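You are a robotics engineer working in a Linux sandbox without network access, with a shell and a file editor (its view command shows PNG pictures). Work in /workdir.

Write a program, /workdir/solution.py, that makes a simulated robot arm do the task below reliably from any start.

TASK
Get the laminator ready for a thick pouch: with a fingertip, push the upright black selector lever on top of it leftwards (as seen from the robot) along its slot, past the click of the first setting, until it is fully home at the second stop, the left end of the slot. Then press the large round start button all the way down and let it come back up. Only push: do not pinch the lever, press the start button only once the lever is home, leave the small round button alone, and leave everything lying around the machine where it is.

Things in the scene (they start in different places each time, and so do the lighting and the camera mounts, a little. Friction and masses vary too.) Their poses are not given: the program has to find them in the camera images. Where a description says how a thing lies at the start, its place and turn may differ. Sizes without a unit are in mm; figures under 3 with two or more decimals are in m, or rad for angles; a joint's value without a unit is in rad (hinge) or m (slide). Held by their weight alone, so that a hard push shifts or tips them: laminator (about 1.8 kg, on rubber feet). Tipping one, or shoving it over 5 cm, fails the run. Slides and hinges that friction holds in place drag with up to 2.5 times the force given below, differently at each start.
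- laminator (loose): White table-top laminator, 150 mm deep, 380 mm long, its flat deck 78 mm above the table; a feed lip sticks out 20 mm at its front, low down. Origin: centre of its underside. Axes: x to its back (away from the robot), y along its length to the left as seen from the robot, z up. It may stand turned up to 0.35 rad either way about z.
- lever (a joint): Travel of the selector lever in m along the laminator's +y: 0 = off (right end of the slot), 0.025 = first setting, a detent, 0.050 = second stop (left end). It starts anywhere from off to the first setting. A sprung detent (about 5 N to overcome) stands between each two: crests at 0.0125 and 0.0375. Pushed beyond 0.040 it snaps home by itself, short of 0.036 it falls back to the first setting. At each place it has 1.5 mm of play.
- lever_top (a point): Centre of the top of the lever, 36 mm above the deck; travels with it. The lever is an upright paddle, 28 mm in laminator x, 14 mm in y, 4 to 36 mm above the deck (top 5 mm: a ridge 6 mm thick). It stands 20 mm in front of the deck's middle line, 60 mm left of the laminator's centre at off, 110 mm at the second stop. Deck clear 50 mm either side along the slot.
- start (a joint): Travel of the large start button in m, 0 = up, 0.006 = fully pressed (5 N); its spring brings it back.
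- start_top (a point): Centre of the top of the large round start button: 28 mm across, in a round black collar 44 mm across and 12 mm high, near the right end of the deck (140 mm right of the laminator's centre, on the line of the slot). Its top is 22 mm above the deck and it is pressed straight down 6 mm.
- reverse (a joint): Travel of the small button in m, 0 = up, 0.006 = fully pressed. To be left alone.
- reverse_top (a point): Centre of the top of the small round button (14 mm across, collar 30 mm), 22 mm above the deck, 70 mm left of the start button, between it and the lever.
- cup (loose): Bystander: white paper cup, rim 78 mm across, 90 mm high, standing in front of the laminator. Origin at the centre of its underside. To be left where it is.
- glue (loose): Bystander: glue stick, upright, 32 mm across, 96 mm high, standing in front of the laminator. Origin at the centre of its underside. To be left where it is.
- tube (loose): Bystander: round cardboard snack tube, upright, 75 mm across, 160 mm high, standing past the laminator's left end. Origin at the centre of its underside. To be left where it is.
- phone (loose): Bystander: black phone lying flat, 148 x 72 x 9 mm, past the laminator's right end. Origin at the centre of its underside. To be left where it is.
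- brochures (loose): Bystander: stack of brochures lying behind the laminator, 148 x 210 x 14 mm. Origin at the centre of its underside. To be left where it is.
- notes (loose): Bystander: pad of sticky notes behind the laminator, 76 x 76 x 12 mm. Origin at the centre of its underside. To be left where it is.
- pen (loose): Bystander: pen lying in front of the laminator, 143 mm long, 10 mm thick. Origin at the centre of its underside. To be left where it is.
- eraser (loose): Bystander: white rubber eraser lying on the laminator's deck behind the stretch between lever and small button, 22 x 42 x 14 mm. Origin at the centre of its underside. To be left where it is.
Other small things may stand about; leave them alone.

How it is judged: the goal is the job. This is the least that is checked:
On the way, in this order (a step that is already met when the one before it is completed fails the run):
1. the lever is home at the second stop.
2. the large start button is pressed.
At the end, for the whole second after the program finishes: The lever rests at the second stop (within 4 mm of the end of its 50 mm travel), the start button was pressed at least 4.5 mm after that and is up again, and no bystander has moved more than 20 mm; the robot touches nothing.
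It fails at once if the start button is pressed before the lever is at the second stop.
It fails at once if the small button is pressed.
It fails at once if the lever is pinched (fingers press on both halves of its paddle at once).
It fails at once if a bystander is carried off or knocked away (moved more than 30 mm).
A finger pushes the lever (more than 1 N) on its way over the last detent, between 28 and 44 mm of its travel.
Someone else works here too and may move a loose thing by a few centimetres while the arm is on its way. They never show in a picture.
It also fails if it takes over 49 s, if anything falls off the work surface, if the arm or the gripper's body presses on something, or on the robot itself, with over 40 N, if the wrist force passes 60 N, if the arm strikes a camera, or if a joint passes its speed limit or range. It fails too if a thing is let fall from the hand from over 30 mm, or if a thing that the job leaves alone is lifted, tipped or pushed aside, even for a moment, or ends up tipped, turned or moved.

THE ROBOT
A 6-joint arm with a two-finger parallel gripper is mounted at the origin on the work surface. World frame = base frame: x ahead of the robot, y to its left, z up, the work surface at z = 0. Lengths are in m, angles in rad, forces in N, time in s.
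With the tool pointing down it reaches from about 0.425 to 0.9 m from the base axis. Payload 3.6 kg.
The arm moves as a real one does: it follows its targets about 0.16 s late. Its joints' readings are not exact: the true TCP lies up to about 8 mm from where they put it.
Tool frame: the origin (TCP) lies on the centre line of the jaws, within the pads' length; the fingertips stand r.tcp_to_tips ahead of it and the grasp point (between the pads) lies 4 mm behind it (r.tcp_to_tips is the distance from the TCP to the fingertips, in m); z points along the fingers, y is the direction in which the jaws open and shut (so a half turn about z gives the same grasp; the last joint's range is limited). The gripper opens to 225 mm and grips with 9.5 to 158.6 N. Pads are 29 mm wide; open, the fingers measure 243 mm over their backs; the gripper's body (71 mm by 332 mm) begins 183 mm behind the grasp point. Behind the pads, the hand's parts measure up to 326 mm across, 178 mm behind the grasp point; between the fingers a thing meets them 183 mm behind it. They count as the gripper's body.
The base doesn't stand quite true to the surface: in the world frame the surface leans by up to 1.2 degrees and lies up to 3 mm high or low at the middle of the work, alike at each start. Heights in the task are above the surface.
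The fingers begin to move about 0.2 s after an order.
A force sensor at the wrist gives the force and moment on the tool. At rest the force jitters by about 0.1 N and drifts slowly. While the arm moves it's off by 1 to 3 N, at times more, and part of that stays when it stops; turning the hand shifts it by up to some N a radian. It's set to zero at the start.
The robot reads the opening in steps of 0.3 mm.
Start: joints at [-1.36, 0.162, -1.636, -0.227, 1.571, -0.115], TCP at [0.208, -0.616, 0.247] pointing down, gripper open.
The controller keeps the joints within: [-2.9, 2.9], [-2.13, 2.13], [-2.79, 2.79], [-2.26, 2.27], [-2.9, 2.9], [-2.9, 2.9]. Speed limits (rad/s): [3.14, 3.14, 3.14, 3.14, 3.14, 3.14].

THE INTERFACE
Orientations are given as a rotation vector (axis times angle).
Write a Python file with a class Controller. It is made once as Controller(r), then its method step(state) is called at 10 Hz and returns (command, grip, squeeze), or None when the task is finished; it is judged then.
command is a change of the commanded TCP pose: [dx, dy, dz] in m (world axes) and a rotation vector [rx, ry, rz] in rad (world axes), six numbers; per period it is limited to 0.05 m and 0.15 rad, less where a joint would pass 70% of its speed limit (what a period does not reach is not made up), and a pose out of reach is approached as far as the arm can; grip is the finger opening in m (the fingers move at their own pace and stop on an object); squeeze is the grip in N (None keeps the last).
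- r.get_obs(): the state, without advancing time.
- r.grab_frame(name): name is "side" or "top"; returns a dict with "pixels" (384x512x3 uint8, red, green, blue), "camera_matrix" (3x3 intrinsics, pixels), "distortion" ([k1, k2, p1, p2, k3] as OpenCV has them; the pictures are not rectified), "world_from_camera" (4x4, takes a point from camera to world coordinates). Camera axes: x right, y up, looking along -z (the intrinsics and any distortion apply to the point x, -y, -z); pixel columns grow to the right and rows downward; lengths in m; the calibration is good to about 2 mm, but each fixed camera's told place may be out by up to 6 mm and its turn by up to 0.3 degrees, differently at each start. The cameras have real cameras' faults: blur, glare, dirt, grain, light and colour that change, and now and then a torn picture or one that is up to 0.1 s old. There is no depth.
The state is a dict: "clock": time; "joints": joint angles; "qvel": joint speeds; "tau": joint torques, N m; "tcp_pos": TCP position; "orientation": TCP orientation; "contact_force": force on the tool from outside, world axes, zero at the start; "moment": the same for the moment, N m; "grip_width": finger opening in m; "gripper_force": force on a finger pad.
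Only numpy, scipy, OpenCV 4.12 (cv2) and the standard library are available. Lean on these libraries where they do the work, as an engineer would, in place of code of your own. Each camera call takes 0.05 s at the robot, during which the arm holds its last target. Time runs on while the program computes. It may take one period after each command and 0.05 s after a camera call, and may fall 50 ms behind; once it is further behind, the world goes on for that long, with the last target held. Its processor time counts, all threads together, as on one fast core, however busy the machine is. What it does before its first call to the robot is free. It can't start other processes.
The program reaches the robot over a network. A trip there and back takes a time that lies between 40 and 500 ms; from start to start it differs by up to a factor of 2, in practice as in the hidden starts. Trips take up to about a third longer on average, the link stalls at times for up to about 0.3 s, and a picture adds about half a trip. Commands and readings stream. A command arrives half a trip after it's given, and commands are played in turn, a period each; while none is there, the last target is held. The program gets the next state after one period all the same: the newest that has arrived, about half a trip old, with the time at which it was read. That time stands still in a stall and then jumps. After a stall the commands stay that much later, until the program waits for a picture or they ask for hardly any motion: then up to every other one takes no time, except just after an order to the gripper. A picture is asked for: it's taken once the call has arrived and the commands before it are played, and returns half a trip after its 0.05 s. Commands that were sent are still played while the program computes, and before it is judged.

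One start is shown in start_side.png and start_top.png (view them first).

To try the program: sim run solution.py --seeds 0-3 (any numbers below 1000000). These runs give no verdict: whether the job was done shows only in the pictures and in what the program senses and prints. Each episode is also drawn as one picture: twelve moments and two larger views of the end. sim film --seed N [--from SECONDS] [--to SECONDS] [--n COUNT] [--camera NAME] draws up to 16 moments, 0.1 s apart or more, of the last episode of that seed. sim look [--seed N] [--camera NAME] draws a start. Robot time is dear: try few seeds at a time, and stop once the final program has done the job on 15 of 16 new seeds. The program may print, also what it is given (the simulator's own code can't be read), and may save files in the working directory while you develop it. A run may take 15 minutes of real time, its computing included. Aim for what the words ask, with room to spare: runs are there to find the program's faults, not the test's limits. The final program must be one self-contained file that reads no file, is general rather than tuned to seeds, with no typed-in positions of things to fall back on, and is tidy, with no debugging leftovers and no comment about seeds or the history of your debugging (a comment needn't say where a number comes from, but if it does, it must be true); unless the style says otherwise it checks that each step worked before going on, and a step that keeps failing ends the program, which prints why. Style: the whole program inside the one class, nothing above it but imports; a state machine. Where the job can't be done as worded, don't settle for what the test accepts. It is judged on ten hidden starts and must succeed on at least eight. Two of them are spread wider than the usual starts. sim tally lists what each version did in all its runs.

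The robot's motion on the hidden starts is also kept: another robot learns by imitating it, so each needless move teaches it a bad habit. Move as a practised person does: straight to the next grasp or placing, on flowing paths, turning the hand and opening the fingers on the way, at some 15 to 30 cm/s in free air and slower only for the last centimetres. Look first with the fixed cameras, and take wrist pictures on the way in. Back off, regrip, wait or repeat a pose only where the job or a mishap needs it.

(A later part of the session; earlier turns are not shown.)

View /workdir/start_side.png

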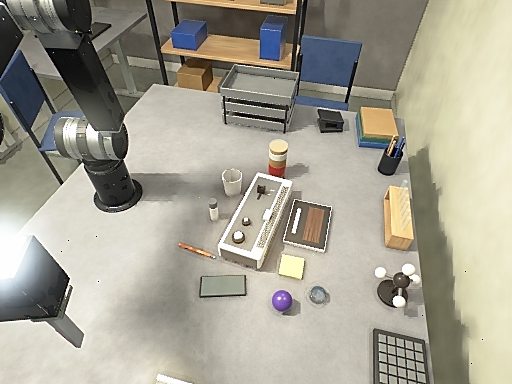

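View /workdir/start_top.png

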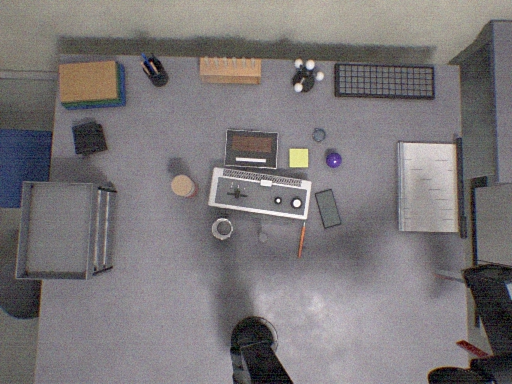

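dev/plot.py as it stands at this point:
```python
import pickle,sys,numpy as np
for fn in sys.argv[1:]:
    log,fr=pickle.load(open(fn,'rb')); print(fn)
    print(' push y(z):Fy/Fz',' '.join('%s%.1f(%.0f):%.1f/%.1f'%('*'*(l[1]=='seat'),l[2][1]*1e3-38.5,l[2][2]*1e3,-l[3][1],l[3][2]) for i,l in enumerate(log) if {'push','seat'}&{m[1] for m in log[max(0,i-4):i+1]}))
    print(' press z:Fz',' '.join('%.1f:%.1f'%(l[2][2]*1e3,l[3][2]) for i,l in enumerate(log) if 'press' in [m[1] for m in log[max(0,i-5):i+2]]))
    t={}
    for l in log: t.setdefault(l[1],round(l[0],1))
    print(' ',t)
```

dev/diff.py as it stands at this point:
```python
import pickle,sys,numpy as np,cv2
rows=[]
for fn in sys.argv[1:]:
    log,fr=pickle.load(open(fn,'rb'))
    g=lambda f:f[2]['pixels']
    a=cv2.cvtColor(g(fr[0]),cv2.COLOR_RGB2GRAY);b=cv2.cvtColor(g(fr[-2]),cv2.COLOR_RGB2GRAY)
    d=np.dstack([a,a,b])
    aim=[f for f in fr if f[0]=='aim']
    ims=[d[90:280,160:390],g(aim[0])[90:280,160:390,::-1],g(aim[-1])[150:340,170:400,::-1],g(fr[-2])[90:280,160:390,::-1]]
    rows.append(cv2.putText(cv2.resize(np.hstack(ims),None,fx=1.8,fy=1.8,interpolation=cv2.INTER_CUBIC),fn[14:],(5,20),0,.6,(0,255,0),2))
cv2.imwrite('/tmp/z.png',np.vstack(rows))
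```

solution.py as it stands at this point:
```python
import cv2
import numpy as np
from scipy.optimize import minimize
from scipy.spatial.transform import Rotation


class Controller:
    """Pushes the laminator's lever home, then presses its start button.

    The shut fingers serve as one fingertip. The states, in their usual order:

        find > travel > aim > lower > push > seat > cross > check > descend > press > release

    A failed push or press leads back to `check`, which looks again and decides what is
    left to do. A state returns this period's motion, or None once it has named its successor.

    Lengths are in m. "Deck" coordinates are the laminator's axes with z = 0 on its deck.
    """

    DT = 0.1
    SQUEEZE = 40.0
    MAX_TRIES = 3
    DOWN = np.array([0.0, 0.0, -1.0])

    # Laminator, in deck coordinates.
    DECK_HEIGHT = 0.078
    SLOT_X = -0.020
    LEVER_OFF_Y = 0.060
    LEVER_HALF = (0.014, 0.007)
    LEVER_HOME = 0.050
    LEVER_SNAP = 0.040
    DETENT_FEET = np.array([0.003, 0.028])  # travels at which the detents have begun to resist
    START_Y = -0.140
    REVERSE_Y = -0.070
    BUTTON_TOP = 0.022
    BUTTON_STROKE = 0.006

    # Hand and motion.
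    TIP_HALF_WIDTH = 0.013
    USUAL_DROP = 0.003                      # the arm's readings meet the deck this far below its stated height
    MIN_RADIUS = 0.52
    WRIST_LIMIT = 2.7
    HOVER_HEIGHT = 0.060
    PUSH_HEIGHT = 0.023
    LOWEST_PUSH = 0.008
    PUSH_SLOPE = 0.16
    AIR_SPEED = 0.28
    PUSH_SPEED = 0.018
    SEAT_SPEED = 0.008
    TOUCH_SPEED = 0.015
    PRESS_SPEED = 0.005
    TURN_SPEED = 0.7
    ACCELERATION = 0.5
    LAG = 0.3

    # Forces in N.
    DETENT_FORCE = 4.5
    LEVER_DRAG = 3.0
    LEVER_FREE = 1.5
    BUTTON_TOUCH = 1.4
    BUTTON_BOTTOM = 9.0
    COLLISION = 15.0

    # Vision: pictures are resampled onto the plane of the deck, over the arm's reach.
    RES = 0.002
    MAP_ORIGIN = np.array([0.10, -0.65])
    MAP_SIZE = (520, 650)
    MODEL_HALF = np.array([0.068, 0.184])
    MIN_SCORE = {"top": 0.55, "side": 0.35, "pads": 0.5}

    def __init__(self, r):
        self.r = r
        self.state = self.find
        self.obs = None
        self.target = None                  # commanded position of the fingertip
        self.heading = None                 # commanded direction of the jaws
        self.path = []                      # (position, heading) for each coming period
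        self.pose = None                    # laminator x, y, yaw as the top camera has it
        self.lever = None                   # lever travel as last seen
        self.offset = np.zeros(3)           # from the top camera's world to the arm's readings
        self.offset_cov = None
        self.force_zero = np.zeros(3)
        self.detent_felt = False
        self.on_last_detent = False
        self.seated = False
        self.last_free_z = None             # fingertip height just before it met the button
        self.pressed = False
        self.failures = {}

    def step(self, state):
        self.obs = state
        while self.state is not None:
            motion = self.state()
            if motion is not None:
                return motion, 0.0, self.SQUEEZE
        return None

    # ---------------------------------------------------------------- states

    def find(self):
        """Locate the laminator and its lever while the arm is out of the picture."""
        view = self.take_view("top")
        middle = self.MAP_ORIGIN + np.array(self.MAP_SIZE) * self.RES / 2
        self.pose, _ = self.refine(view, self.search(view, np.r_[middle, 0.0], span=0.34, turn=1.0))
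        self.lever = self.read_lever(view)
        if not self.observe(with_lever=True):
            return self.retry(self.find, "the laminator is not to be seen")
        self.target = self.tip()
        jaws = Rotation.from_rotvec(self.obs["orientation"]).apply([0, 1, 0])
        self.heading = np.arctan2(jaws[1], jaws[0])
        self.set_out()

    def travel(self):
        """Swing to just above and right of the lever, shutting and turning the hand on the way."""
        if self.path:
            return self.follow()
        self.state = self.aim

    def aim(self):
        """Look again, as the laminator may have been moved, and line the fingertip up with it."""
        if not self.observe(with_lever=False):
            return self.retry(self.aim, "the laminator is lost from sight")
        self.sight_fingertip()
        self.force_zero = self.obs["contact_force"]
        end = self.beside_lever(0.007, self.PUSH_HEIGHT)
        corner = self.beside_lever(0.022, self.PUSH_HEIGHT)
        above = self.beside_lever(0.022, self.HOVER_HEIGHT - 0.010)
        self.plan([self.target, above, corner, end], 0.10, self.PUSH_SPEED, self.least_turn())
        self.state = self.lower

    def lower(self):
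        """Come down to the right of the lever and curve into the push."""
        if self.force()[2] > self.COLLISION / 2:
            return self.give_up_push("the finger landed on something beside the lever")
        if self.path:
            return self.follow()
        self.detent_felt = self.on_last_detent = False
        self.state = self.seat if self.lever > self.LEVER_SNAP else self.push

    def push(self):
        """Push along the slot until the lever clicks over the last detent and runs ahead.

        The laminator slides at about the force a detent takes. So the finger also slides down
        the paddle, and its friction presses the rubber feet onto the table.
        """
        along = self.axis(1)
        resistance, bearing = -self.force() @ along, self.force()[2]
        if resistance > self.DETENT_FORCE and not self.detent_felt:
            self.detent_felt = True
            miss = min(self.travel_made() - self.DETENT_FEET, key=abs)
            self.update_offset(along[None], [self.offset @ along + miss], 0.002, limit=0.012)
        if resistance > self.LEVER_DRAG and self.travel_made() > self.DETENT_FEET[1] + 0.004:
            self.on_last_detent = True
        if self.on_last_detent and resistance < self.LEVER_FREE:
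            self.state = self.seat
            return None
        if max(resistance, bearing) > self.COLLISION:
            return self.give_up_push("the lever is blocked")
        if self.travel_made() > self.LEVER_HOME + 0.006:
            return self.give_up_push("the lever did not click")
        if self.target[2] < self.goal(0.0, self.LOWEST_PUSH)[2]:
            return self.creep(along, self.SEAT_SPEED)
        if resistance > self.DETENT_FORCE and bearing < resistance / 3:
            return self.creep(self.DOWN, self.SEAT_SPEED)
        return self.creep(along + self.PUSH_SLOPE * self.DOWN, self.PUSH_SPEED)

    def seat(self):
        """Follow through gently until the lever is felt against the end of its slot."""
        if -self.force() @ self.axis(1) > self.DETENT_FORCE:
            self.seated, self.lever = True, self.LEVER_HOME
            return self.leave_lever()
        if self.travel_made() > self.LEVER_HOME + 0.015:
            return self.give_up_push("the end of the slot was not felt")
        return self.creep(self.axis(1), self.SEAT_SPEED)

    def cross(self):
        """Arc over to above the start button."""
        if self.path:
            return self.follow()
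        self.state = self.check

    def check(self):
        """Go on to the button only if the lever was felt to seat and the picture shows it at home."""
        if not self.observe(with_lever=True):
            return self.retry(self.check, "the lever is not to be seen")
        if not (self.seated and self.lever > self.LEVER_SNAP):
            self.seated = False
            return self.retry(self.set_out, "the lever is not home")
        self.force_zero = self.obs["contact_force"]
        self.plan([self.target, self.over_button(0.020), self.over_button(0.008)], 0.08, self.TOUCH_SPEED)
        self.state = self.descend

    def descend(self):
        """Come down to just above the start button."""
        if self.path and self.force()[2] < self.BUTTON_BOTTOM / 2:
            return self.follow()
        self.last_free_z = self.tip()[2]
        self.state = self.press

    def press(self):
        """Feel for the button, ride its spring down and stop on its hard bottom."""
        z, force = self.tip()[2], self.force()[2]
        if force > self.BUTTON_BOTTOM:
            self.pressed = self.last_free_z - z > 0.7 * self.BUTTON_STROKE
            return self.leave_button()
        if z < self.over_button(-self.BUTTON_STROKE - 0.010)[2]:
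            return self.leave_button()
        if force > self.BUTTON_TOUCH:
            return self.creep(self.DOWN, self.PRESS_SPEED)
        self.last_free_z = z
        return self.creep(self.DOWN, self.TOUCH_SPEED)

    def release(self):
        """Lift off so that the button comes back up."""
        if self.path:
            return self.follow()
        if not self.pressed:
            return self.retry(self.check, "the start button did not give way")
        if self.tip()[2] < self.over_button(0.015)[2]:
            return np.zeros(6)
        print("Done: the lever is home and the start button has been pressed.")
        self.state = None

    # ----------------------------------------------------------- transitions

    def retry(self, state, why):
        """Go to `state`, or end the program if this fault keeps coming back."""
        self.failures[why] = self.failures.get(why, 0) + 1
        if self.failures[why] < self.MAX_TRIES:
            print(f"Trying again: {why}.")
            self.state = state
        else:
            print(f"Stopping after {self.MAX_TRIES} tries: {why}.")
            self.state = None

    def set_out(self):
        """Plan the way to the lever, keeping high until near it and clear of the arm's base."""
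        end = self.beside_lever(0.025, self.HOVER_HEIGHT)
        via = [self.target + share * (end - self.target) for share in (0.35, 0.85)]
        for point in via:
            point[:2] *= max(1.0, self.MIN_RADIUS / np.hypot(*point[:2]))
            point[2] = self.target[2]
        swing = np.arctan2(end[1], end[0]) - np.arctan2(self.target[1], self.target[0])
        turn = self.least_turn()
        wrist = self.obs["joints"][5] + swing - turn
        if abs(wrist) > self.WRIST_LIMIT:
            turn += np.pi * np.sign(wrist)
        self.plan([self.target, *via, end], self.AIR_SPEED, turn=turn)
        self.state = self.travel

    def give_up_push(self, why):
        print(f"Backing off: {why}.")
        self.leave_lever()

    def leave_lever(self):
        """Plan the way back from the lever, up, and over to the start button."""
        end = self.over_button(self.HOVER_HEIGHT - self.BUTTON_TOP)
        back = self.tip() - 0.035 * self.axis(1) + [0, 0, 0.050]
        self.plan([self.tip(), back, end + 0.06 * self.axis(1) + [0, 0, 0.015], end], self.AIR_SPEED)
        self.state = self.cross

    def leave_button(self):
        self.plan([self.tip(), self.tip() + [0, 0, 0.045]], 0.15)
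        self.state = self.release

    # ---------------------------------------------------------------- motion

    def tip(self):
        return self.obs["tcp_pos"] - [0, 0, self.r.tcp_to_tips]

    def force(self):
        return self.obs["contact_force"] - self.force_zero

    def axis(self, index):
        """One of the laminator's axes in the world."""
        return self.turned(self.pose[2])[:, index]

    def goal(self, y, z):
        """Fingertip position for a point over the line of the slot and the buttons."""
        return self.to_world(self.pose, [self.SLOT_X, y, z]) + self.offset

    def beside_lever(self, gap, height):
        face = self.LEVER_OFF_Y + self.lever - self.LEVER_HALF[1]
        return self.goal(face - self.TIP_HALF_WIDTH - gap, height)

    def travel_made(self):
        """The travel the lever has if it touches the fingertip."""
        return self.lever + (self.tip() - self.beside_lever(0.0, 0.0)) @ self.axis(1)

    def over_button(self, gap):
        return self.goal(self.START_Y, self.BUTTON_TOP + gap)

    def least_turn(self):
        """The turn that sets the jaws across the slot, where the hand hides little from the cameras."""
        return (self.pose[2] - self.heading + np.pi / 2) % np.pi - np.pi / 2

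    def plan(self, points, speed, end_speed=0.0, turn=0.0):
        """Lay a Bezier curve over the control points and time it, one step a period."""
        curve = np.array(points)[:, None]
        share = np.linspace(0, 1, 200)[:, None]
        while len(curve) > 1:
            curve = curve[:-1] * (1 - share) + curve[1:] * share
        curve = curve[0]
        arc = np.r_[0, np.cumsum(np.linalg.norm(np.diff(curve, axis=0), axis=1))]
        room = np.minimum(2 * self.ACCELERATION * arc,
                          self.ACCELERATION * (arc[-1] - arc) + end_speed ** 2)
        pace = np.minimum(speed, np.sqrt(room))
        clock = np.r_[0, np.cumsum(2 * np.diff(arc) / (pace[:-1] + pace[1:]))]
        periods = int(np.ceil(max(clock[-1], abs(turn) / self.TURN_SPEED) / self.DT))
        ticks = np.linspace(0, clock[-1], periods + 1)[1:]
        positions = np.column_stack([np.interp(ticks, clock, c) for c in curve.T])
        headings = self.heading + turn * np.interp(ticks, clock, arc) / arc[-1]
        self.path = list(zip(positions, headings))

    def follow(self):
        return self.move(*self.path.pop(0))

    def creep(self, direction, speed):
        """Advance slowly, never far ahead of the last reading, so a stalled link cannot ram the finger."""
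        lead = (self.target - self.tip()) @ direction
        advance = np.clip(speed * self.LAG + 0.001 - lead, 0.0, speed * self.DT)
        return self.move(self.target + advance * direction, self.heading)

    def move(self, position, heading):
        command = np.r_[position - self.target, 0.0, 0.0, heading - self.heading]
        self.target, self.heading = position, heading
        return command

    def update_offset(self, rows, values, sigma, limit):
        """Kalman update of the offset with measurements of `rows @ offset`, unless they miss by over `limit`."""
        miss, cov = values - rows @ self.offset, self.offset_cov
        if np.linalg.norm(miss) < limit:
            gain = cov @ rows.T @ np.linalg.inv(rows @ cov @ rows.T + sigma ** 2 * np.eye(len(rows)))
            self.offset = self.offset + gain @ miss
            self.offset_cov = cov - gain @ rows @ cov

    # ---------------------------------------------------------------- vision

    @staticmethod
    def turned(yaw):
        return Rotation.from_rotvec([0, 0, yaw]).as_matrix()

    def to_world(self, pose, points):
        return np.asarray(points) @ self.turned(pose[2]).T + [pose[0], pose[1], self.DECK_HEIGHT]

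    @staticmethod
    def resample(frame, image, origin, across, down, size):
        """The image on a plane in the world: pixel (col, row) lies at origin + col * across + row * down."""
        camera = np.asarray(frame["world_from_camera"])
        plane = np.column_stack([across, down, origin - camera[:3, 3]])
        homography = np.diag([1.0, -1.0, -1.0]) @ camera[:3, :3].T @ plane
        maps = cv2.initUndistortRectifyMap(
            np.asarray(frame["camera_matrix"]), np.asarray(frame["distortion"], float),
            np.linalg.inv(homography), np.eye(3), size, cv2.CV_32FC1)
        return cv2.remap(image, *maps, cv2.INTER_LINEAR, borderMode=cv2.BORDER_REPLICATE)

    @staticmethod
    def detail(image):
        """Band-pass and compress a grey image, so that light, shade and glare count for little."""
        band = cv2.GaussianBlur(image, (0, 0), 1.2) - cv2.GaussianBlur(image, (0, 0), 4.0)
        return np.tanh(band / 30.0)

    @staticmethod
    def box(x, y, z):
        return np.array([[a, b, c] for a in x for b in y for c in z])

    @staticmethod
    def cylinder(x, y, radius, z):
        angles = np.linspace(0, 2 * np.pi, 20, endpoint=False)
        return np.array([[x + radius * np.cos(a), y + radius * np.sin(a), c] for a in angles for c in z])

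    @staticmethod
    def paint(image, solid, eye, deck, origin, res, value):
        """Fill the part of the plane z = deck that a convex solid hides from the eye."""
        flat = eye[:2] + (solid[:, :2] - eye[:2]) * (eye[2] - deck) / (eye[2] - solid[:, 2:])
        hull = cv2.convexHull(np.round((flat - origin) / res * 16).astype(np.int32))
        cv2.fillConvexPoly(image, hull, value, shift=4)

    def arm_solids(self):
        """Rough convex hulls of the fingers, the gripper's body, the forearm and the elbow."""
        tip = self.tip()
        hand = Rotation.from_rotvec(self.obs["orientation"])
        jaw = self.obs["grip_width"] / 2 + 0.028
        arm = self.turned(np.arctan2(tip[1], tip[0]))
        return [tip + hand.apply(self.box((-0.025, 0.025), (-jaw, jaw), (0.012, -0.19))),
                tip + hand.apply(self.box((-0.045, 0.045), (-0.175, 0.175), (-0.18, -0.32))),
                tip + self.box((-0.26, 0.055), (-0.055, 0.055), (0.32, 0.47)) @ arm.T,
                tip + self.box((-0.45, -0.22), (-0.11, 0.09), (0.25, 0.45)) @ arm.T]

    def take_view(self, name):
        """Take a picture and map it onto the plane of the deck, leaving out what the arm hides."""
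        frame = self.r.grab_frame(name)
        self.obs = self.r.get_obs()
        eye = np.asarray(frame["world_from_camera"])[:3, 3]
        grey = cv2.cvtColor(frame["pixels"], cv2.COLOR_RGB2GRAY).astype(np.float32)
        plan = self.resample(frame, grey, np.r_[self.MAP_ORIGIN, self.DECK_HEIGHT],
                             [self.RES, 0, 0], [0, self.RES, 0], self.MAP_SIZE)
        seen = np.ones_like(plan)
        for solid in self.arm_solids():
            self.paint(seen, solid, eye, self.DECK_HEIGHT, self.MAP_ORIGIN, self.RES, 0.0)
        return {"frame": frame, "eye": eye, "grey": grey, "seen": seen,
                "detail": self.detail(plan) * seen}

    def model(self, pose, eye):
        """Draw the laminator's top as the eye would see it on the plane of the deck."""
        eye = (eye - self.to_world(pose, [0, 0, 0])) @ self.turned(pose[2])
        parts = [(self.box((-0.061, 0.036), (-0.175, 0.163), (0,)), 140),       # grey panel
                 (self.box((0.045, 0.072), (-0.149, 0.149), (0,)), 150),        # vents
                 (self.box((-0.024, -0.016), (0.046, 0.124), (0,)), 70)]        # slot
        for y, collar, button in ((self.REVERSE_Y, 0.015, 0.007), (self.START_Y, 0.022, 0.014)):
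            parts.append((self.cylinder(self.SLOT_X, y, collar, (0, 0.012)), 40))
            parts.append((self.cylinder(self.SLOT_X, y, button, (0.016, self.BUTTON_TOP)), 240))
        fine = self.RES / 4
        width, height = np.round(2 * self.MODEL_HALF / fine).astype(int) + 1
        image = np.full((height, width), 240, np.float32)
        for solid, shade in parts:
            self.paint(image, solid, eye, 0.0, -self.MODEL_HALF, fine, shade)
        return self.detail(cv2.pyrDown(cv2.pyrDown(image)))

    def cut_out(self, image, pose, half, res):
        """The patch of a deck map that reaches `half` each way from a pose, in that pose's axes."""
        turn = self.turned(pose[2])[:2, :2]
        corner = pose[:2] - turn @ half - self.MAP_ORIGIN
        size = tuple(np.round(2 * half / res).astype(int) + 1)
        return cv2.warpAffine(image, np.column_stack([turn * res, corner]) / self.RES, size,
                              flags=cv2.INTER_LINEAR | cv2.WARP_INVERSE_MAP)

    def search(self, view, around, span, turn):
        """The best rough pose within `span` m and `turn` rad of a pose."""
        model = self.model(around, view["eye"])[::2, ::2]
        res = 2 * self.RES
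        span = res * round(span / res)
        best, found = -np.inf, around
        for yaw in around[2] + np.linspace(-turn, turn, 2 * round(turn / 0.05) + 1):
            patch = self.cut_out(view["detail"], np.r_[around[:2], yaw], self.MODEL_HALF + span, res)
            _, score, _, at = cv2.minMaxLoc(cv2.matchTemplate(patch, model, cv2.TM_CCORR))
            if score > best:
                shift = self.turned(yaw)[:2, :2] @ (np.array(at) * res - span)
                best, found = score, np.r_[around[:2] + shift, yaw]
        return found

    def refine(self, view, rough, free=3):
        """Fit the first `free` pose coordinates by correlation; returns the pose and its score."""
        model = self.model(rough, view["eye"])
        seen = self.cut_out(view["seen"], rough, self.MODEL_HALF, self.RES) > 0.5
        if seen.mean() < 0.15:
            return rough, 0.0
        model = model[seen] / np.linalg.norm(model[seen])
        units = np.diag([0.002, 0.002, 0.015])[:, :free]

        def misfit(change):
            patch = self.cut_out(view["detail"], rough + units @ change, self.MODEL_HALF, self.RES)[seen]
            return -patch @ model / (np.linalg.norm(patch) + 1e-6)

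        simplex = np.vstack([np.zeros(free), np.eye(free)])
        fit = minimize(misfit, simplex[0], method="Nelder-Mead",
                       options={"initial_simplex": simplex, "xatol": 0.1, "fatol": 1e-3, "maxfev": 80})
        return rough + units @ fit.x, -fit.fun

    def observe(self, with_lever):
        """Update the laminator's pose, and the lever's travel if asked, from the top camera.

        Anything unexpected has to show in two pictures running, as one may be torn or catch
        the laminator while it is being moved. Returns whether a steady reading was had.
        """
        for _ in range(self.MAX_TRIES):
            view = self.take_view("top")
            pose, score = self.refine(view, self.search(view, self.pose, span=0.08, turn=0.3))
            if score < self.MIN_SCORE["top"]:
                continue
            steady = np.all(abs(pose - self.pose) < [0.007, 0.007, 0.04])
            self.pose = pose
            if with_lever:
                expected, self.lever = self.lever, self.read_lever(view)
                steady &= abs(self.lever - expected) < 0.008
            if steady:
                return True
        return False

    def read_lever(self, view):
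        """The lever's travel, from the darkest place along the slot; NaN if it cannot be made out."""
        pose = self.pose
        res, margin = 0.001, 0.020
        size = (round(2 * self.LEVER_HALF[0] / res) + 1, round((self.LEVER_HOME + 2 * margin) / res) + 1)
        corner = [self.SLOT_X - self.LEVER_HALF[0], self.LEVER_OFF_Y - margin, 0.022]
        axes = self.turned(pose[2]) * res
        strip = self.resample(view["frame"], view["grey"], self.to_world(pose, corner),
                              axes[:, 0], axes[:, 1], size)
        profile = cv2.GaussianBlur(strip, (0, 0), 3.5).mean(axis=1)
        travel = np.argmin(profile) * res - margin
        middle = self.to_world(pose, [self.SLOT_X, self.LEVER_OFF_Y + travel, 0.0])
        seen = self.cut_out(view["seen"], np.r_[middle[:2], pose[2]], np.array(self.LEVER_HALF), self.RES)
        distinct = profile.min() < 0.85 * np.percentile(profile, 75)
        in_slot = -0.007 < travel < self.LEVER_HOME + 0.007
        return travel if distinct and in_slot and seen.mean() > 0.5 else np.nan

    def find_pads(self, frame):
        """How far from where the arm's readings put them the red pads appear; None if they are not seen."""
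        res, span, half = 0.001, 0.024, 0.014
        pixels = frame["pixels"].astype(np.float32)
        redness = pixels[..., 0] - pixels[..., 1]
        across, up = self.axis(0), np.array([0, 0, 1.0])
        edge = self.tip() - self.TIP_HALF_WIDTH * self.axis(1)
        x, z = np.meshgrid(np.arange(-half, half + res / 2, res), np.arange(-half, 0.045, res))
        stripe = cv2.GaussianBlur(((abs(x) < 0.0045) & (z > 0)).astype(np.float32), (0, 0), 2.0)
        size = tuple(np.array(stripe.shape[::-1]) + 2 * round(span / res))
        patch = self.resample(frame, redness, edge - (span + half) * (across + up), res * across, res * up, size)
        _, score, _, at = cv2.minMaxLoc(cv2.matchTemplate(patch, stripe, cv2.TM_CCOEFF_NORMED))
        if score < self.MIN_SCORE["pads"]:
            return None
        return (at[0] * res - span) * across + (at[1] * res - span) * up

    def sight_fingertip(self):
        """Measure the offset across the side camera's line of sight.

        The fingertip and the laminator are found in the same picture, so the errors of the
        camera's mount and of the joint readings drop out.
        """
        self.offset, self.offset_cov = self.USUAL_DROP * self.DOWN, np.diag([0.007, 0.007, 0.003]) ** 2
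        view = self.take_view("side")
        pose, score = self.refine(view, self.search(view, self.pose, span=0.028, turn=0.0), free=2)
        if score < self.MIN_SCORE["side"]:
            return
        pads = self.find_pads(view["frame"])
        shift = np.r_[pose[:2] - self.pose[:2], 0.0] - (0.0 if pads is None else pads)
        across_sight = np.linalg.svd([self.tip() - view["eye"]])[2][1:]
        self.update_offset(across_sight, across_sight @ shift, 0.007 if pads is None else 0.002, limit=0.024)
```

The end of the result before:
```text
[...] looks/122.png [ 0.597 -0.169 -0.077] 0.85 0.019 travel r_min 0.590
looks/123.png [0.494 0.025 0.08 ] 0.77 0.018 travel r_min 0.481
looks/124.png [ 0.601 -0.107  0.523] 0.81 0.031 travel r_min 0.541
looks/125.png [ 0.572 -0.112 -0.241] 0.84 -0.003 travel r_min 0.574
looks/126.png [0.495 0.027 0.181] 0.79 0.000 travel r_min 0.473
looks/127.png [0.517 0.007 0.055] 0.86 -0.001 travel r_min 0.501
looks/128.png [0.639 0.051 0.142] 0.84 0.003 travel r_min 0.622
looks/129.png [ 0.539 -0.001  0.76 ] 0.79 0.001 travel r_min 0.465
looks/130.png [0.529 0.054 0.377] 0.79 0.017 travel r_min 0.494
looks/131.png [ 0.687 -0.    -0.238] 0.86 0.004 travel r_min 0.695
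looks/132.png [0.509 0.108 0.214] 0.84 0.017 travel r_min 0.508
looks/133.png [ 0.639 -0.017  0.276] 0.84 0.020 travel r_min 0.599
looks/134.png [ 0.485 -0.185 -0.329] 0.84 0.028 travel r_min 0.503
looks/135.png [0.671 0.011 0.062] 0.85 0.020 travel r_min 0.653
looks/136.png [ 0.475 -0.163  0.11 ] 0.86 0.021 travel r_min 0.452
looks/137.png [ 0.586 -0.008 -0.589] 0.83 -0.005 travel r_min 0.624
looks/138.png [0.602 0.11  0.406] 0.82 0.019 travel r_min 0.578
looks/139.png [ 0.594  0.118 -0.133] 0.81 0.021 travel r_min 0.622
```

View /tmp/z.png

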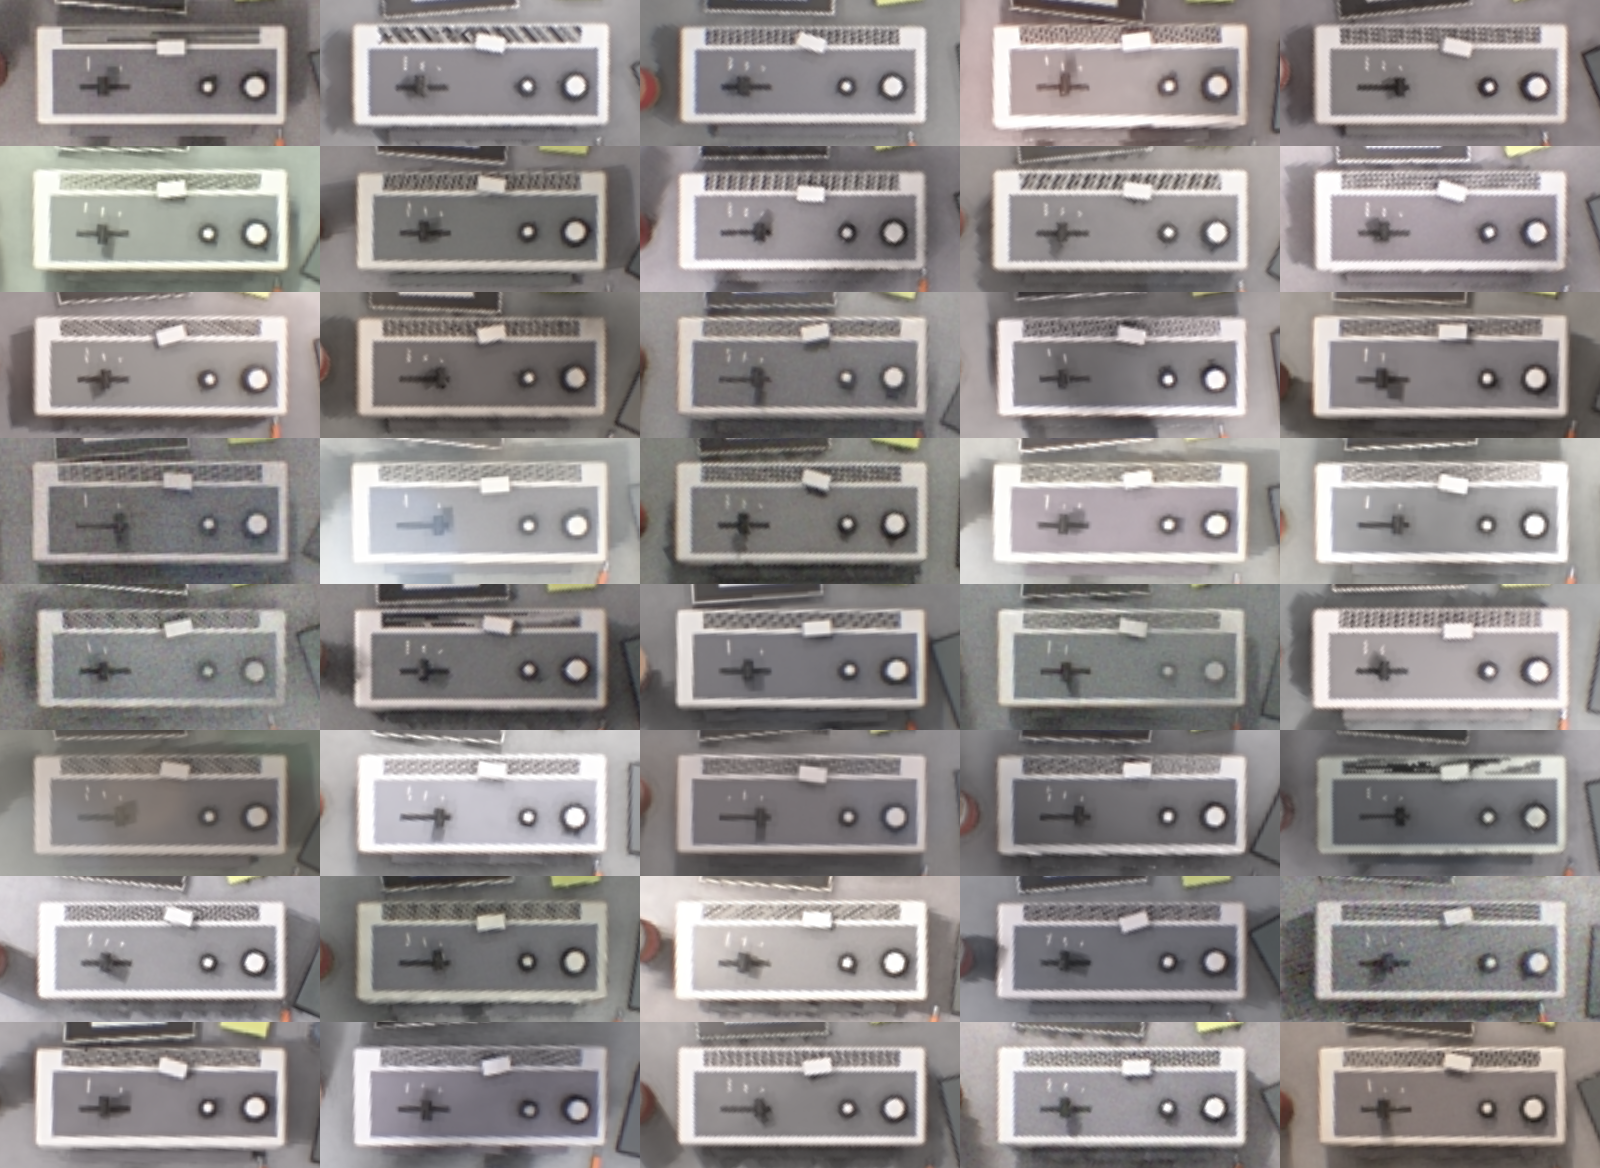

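```bash
cd /workdir; cat > dev/off2.py <<'E'
import sys,pickle,glob; sys.path.insert(0,'.')
import numpy as np,cv2
from solution import Controller
np.set_printoptions(precision=0,suppress=True,linewidth=250)
class R:
    tcp_to_tips=.008
    def grab_frame(s,n): return s.f
    def get_obs(s): return s.o
r=R(); S=[]
def add(c,v):
    ax=c.turned(c.pose[2])*.001
    S.append(c.resample(v['frame'],v['grey'],c.to_world(c.pose,[-.034,.04,.022]),ax[:,0],ax[:,1],(29,91)))
for fn in sorted(glob.glob('data/**/r_*',recursive=True)):
    log,fr=pickle.load(open(fn,'rb'))
    for x in (fr[0],fr[-2]):
        r.f,r.o=x[2:4]; c=Controller(r); v=c.take_view('top'); c.pose,_=c.refine(v,c.search(v,fr[-1][4],.02,.05)); add(c,v)
r.f,r.o=dict(fr[0][2]),fr[0][3]
for fn in sorted(glob.glob('looks/*')):
    r.f['pixels']=cv2.imread(fn)[...,::-1].copy(); c=Controller(r); c.obs=r.o; c.find(); add(c,c.take_view('top'))
for nm,f in dict(mean=lambda s:cv2.GaussianBlur(s,(0,0),3.5).mean(1),
  mx=lambda s:cv2.GaussianBlur(s,(0,0),2.5)[:,4:-4].max(1),
  mx2=lambda s:cv2.GaussianBlur(s,(0,0),2.5)[:,2:-2].max(1)).items():
    P=[f(s) for s in S]; t=np.array([p.argmin()-20 for p in P]); e=(t+12)%25-12
    print(nm,t,'\n sd',e.std(),abs(e).max(),'ratio',np.sort([100*p.min()/np.percentile(p,75) for p in P])[-6:])
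E
python dev/off2.py
```

```text
mean [23 44 -2 45  1 46 20 48 27 50  1 48 -1 47 21 34 25 23  5 23 21 -3 30 31 27  5  0 27 22  4 -2 24 23  0 27 22 19 18 31 -3  0 -1  3  1 17  4 17 20 28 20 21 -5 19 21] 
 sd 3.8551001260884714 9 ratio [65. 66. 68. 68. 80. 81.]
mx [24 45 -1 50  2 46 20 49 28 52  2 48 -2 47 21 32 25 21  5 28 23 -4 28 29 27  4  2 27 23  5  0 23 23 -2 26 24 19 19 29 -2  1  0  3  2 17  5 18 20 24 20 20 -2 19 23] 
 sd 3.5286404116893038 8 ratio [61. 62. 64. 64. 76. 77.]
mx2 [25 46  1 49  2 46 20 49 29 52  2 48 -2 46 21 32 24 21  4 29 23 -4 28 30 27  2  3 27 24  5  0 23 24 -1 25 24 20 19 28 -3  2  1  3  0 18  4 19 21 22 21 20 -1 19 23] 
 sd 3.367367404562707 7 ratio [65. 65. 65. 68. 75. 76.]
```

```bash
cd /workdir; python - <<'E'
s=open('solution.py').read()
def rep(a,b):
    global s
    assert s.count(a)==1,a
    s=s.replace(a,b)
def between(a,b,new):
    global s
    i=s.index(a); j=s.index(b,i); s=s[:i]+new+s[j:]
between('    def read_lever(','    def find_pads','''    def read_lever(self, view):
        """The travel of the setting the lever stands at, or None if it cannot be made out.

        The paddle is dark right across the slot, which neither the slot nor a shadow is.
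        """
        res, margin, half = 0.001, 0.020, np.array([0.012, self.LEVER_HALF_THICKNESS])
        size = (round(2 * half[0] / res) + 1, round((self.LEVER_HOME + 2 * margin) / res) + 1)
        corner = self.to_world(self.pose, [self.SLOT_X - half[0], self.LEVER_OFF_Y - margin, 0.022])
        strip = self.resample(view["frame"], view["grey"], corner, res * self.axis(0), res * self.axis(1), size)
        profile = cv2.GaussianBlur(strip, (0, 0), 2.5).max(axis=1)
        travel = np.argmin(profile) * res - margin
        setting = min(self.LEVER_SETTINGS, key=lambda stop: abs(stop - travel))
        foot = self.to_world(self.pose, [self.SLOT_X, self.LEVER_OFF_Y + travel, 0.0])
        seen = self.cut_out(view["seen"], np.r_[foot[:2], self.pose[2]], half, self.RES).mean() > 0.5
        distinct = profile.min() < 0.92 * np.percentile(profile, 75)
        return setting if seen and distinct and abs(setting - travel) < 0.013 else None

''')
rep('steady &= abs(self.lever - expected) < 0.008','steady &= self.lever is not None and self.lever == expected')
rep('LEVER_HALF = (0.014, 0.007)','LEVER_HALF_THICKNESS = 0.007'); rep('self.LEVER_HALF[1]','self.LEVER_HALF_THICKNESS')
rep('    LEVER_SNAP = 0.040\n','    LEVER_SETTINGS = (0.0, 0.025, LEVER_HOME)\n')
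s=s.replace('self.lever > self.LEVER_SNAP','self.lever == self.LEVER_HOME')
open('solution.py','w').write(s)
E
cat > dev/fault.py <<'E'

_L = Controller
class Controller(_L):
    f1=f2=f3=True
    def set_out(s):
        if s.f1: s.f1=False; s.pose=s.pose+[.025,.03,.1]
        return super().set_out()
    def push(s):
        if s.f2 and s.travel_made()>.021: s.f2=False; return s.give_up_push('injected')
        return super().push()
    def descend(s):
        if s.f3 and not s.path:
            s.f3=False; s.pressed=False; return s.leave_button()
        return super().descend()
E
mkdir -p data/b; mv data/r_* data/b; cat solution.py dev/tail.py > dev/logged.py; cat dev/logged.py dev/fault.py > dev/faulty.py; sim run dev/faulty.py --seeds 107; sim run dev/logged.py --seeds 121;sim run dev/logged.py --seeds 102; sim run dev/logged.py --seeds 125; python dev/plot.py data/r_*;  python dev/diff.py data/r_*
```

View /tmp/z.png

```text
seed 107: ran (25.02 s, 0.05 s of it while the program computed)
  peaks (forces smoothed over 0.04 s; joint_speed as a share of its limit): {'wrist_N': 35.3, 'joint_speed': 0.2}
  printed:
    0.11 find top [481.1 110.2 628.8] 0.83
    0.11 lever 0.0
    0.28 find top [0. 0. 0.] 0.83
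    0.28 lever 0.0
    4.40 aim top [-25.3 -29.6 -99.3] 0.88
    4.52 aim top [0. 0. 0.] 0.88
    4.63 aim side [-2.   0.3  0. ] 0.80
    4.63 pads [1.6 1.2 0. ]
    4.63 offset [-4.   1.4 -2.5] innov [-2.  4.]
    6.83 offset [-5.9  5.8 -4.9] innov [6.1]
    Backing off: injected.
    10.17 check top [0. 0. 0.] 0.78
    10.17 lever 25.0
    10.29 check top [0. 0. 0.] 0.78
    10.29 lever 25.0
    Trying again: the lever is not home.
    12.00 aim top [-1.6  1.   4.2] 0.88
    12.12 aim side [-1.8  0.7  0. ] 0.85
    12.12 pads [ 0.8  0.6 -5. ]
    12.12 offset [-4.5  5.8 -1.5] innov [1.2 7. ]
    13.82 offset [-5.3  7.4 -2.4] innov [2.2]
    18.04 check top [ 0.4  0.  -6.5] 0.76
    18.04 lever 50.0
    Trying again: the start button did not give way.
    19.57 check top [ 0.1 -0.2 -0.6] 0.76
    19.57 lever 50.0
    Done: the lever is home and the start button has been pressed.
    /workdir/data/r_214978_479_111.pkl
seed 107 drawn, picture: /workdir/pics/film_11_107.png
1 run
seed 121: ran (14.46 s, 0.05 s of it while the program computed)
  peaks (forces smoothed over 0.04 s; joint_speed as a share of its limit): {'wrist_N': 36.22, 'joint_speed': 0.34}
  printed:
    0.11 find top [ 517.3 -181.7 -817. ] 0.81
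    0.11 lever 25.0
    0.30 find top [-0.2 -0.1 -0.6] 0.81
    0.30 lever 25.0
    3.60 aim top [-0.7  1.  -9.2] 0.80
    3.76 aim side [9.5 3.2 0. ] 0.73
    3.76 pads [ -2.    2.2 -19. ]
    3.76 offset [ 5.7 13.7 -1.5] innov [15.2  1.5]
    5.24 offset [ 4.5 10.9 -0.2] innov [-5.4]
    9.04 check top [ 3.1 -0.   6.2] 0.69
    9.04 lever 50.0
    Done: the lever is home and the start button has been pressed.
    /workdir/data/r_214988_519_-180.pkl
seed 121 drawn, picture: /workdir/pics/film_12_121.png
1 run
seed 102: ran (15.97 s, 0.05 s of it while the program computed)
  peaks (forces smoothed over 0.04 s; joint_speed as a share of its limit): {'wrist_N': 32.45, 'joint_speed': 0.21}
  printed:
    0.10 find top [477.  217.2 534.2] 0.86
    0.10 lever 25.0
    0.28 find top [0. 0. 0.] 0.86
    0.28 lever 25.0
    4.63 aim top [ 0.5 -0.3 -2.7] 0.87
    4.74 aim side [ -2.4 -17.9   0. ] 0.73
    4.74 pads [ 2.6  1.5 -5. ]
    4.74 offset [-8.  -7.5 -4.1] innov [-11.5   1.3]
    6.85 offset [-9.5 -3.4 -6.1] innov [5.4]
    10.92 check top [-1.1  2.1  8.2] 0.79
    10.92 lever 50.0
    Done: the lever is home and the start button has been pressed.
    /workdir/data/r_215000_476_219.pkl
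seed 102 drawn, picture: /workdir/pics/film_13_102.png
1 run
seed 125: ran (15.92 s, 0.05 s of it while the program computed)
  peaks (forces smoothed over 0.04 s; joint_speed as a share of its limit): {'wrist_N': 30.44, 'joint_speed': 0.25}
  printed:
    0.12 find top [ 556.6  -98.2 -250.2] 0.84
    0.12 lever 0.0
    0.33 find top [-0.1 -0.1 -0.4] 0.84
    0.33 lever 0.0
    3.71 aim top [-0.   0.4 -0.2] 0.85
    3.87 aim side [4.5 2.2 0. ] 0.67
    3.87 pads [0. 0. 1.]
    3.87 offset [ 3.9  3.2 -2.7] innov [ 5.  -1.7]
    5.67 offset [ 3.8  3.7 -3. ] innov [0.7]
    10.85 check top [0.5 0.2 0.4] 0.81
    10.85 lever 50.0
    Done: the lever is home and the start button has been pressed.
    /workdir/data/r_215012_556_-97.pkl
seed 125 drawn, picture: /workdir/pics/film_14_125.png
1 run
data/r_214978_479_111.pkl
 push y(z):Fy/Fz -14.7(29):1.3/-0.5 -10.9(27):-0.5/-0.4 -8.2(26):-0.1/-0.2 -7.0(25):0.3/-0.0 -5.5(24):0.3/-0.2 -3.7(24):-0.0/0.1 -1.7(23):0.2/0.1 0.2(22):0.2/0.2 2.0(21):-0.1/0.3 4.0(21):0.2/0.4 5.9(20):0.0/-0.3 7.6(20):0.3/-0.2 9.4(20):0.3/-0.1 5.9(23):6.3/-4.1 7.2(23):7.2/-3.0 7.8(23):7.8/1.2 7.8(22):7.2/5.2 7.8(22):6.4/4.8 8.0(22):8.6/7.2 8.9(22):8.3/7.5 10.3(22):5.7/6.0 11.2(21):5.6/6.0 12.3(21):5.7/5.4 13.5(21):4.6/4.9 14.9(20):3.8/3.6 16.9(19):3.0/2.9 19.1(19):1.8/1.7 21.0(18):1.1/0.3 22.9(17):0.4/-0.7 24.8(17):-0.0/0.1 25.0(18):0.5/-0.1 23.4(19):-1.2/-1.6 13.2(27):0.3/-0.5 16.5(25):-0.3/-0.4 18.6(24):-0.3/0.1 19.9(24):0.4/0.3 21.5(23):0.0/0.4 23.3(22):0.1/0.2 24.8(22):-0.1/0.6 26.9(21):1.0/1.3 28.7(21):1.4/1.5 30.4(20):1.1/1.0 30.0(21):5.2/-0.7 31.1(21):7.2/-1.7 31.7(21):8.2/2.1 31.7(21):7.7/6.2 31.7(21):7.1/6.5 31.9(21):8.4/7.6 33.3(20):7.3/6.9 34.6(20):5.8/6.3 35.5(20):5.3/5.9 36.9(20):4.7/5.2 38.2(19):3.9/4.1 39.6(19):3.7/3.1 42.0(18):1.9/2.3 *44.1(17):1.0/1.2 *45.9(17):0.3/-0.1 *47.2(16):-0.1/0.1 *47.8(16):0.4/0.0 *48.4(16):-0.1/0.3 *49.1(17):0.4/0.1 *49.9(17):0.4/0.0 *50.5(17):1.1/-0.4 *51.4(17):0.9/-0.5 *52.1(17):1.1/-0.7 52.7(17):7.6/-2.5 53.4(17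):6.1/-4.1 53.5(18):3.8/-3.5 52.9(19):-2.0/-1.8
 press z:Fz 60.9:-0.9 52.4:-1.4 43.8:-1.3 37.3:-1.5 33.3:-1.3 31.2:-1.1 30.7:-0.6 30.2:-0.4 28.7:-0.5 27.2:-0.8 25.9:-0.4 24.8:-0.4 23.5:-0.5 22.0:-0.5 20.7:-0.7 19.5:0.4 18.2:1.2 16.8:2.3 15.5:2.9 14.3:3.3 13.6:4.0 13.4:8.2 13.3:13.4 13.2:21.5 13.0:28.6 13.0:28.5 13.8:2.9
  {'travel': 0.0, 'lower': 4.1, 'push': 5.5, 'cross': 8.3, 'seat': 15.1, 'descend': 17.9, 'release': 18.6, 'press': 20.5, 'end': 23.4}
data/r_214988_519_-180.pkl
 push y(z):Fy/Fz 10.8(28):0.3/-0.9 14.7(25):-0.5/-0.6 17.1(22):-0.3/-0.5 18.0(21):0.2/0.3 18.8(21):1.0/-1.0 20.6(21):0.1/0.4 22.8(22):-0.3/0.7 26.9(20):4.7/2.3 28.3(20):8.3/5.6 29.8(20):8.2/7.1 31.4(20):7.0/6.1 32.8(20):6.4/4.9 34.5(20):5.5/4.6 35.9(20):4.6/4.2 37.8(19):3.6/3.6 39.5(19):2.7/2.9 41.0(19):1.9/2.0 *42.8(19):1.2/1.1 *44.6(19):0.1/0.4 *46.3(18):-0.4/0.1 *47.0(18):0.4/0.2 *47.6(18):0.2/0.0 *48.2(18):2.3/0.6 *49.0(18):2.1/0.7 *49.8(18):2.0/0.1 50.5(18):7.4/1.7 51.2(18):7.0/0.1 51.7(18):4.8/-3.6 51.5(18):-0.1/-2.2
 press z:Fz 47.9:0.0 40.4:0.2 34.9:-0.1 31.6:-0.4 30.8:0.3 30.3:0.5 29.3:0.5 27.8:0.2 26.3:0.3 24.9:-0.1 23.8:0.3 22.2:0.5 21.9:0.5 19.5:-0.2 18.5:0.5 17.7:2.1 16.8:2.5 15.4:3.4 14.5:3.5 14.1:3.9 13.9:4.1 13.5:4.4 13.1:4.4 12.5:4.8 12.1:12.5 12.0:22.0 11.8:30.2 11.8:30.7 12.5:4.6
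  {'travel': 0.0, 'lower': 3.3, 'push': 4.5, 'seat': 6.2, 'cross': 7.0, 'descend': 8.8, 'press': 9.6, 'release': 11.9, 'end': 12.7}
data/r_215000_476_219.pkl
 push y(z):Fy/Fz 12.2(27):-0.3/-0.5 16.2(24):-0.2/-0.1 18.3(24):-0.6/0.3 19.5(24):0.0/0.3 21.2(23):0.2/0.0 23.0(23):0.2/-0.0 24.8(23):0.0/0.0 26.4(22):0.0/0.1 28.2(22):0.1/-0.1 30.0(22):0.3/0.1 30.8(22):0.4/0.1 30.8(22):0.4/0.1 34.7(21):3.7/3.7 30.6(23):4.8/4.5 31.0(23):6.6/6.3 31.8(23):7.7/7.0 33.5(23):5.9/6.5 34.9(23):5.1/5.3 36.0(22):4.8/4.6 37.4(22):3.9/4.0 38.9(22):3.0/3.1 40.3(21):3.0/2.2 *42.4(21):1.3/1.1 *44.3(21):0.3/0.4 *45.8(20):-0.4/0.0 *46.4(20):0.2/-0.3 *47.0(20):0.4/0.0 *47.7(20):0.0/0.1 *48.5(20):0.1/0.2 *49.2(20):0.1/0.1 *50.0(20):0.3/0.0 *50.8(20):1.0/0.6 *51.6(20):1.1/0.9 *52.4(20):1.3/1.0 52.6(20):8.2/2.5 52.9(20):8.5/2.9 53.4(20):7.6/3.0 53.3(20):2.1/2.0
 press z:Fz 46.3:-0.4 39.0:-0.6 34.0:-0.6 31.5:-0.7 31.4:-0.3 31.4:-0.3 29.2:0.0 28.7:0.2 27.4:-0.2 26.2:-0.1 24.7:-0.1 23.4:-0.1 22.3:1.5 21.0:2.5 19.5:2.9 18.7:3.7 18.5:3.8 18.3:4.0 17.9:4.0 17.4:4.3 16.9:4.4 16.5:10.9 16.3:19.6 16.1:27.3 16.1:27.1 16.8:3.8
  {'travel': 0.0, 'lower': 4.5, 'push': 5.5, 'seat': 7.8, 'cross': 8.9, 'descend': 10.7, 'press': 11.5, 'release': 13.5, 'end': 14.3}
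data/r_215012_556_-97.pkl
 push y(z):Fy/Fz -13.8(28):0.5/-0.5 -9.9(25):-0.0/-0.5 -7.2(24):-0.2/-0.2 -5.8(24):0.2/0.1 -4.5(23):0.4/-0.2 -2.9(23):0.4/0.3 -1.1(23):0.5/0.1 0.7(22):0.3/0.3 2.4(22):0.4/0.2 4.2(21):0.2/-0.1 4.7(21):6.8/6.0 5.8(21):7.3/6.5 7.5(21):5.8/5.5 8.9(21):4.9/4.6 10.1(20):4.6/4.3 11.6(20):3.7/3.3 13.1(19):2.9/2.1 14.9(19):2.2/2.0 17.0(18):1.3/0.1 19.0(18):0.1/-0.4 20.6(19):0.0/0.5 22.4(19):0.2/0.1 24.3(19):0.1/0.3 26.0(19):1.1/0.8 27.6(18):1.0/1.0 29.5(18):4.6/4.2 31.0(18):7.1/6.0 32.7(18):5.7/5.0 34.5(18):4.9/4.3 36.1(17):4.3/4.0 38.1(17):3.2/2.9 39.8(17):2.2/1.7 41.1(16):1.7/1.5 *43.4(16):0.4/0.6 *45.1(15):0.2/-0.1 *46.6(15):-0.1/-0.0 *47.2(15):0.1/-0.1 *47.7(15):0.2/-0.2 *48.5(15):-0.1/-0.2 *49.3(15):0.2/-0.1 *50.0(15):0.9/0.3 *50.8(15):1.1/-0.0 51.4(15):5.3/1.2 51.5(15):7.3/2.1 52.0(15):4.9/-3.3 51.9(16):0.3/-2.0
 press z:Fz 49.6:-0.1 41.2:-0.6 35.4:-0.9 32.2:-0.6 31.0:-0.2 30.6:0.3 29.4:0.3 27.9:0.2 26.5:0.0 25.0:-0.1 23.4:0.2 21.9:0.6 20.7:2.0 19.0:2.8 17.9:3.2 17.3:3.6 17.1:3.9 16.7:4.3 16.2:4.3 15.8:4.4 15.3:8.5 15.1:17.6 14.9:25.0 14.9:25.4 15.0:20.1 16.4:1.6
  {'travel': 0.0, 'lower': 3.5, 'push': 4.7, 'seat': 8.0, 'cross': 8.9, 'descend': 10.7, 'press': 11.4, 'release': 13.4, 'end': 14.2}
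```

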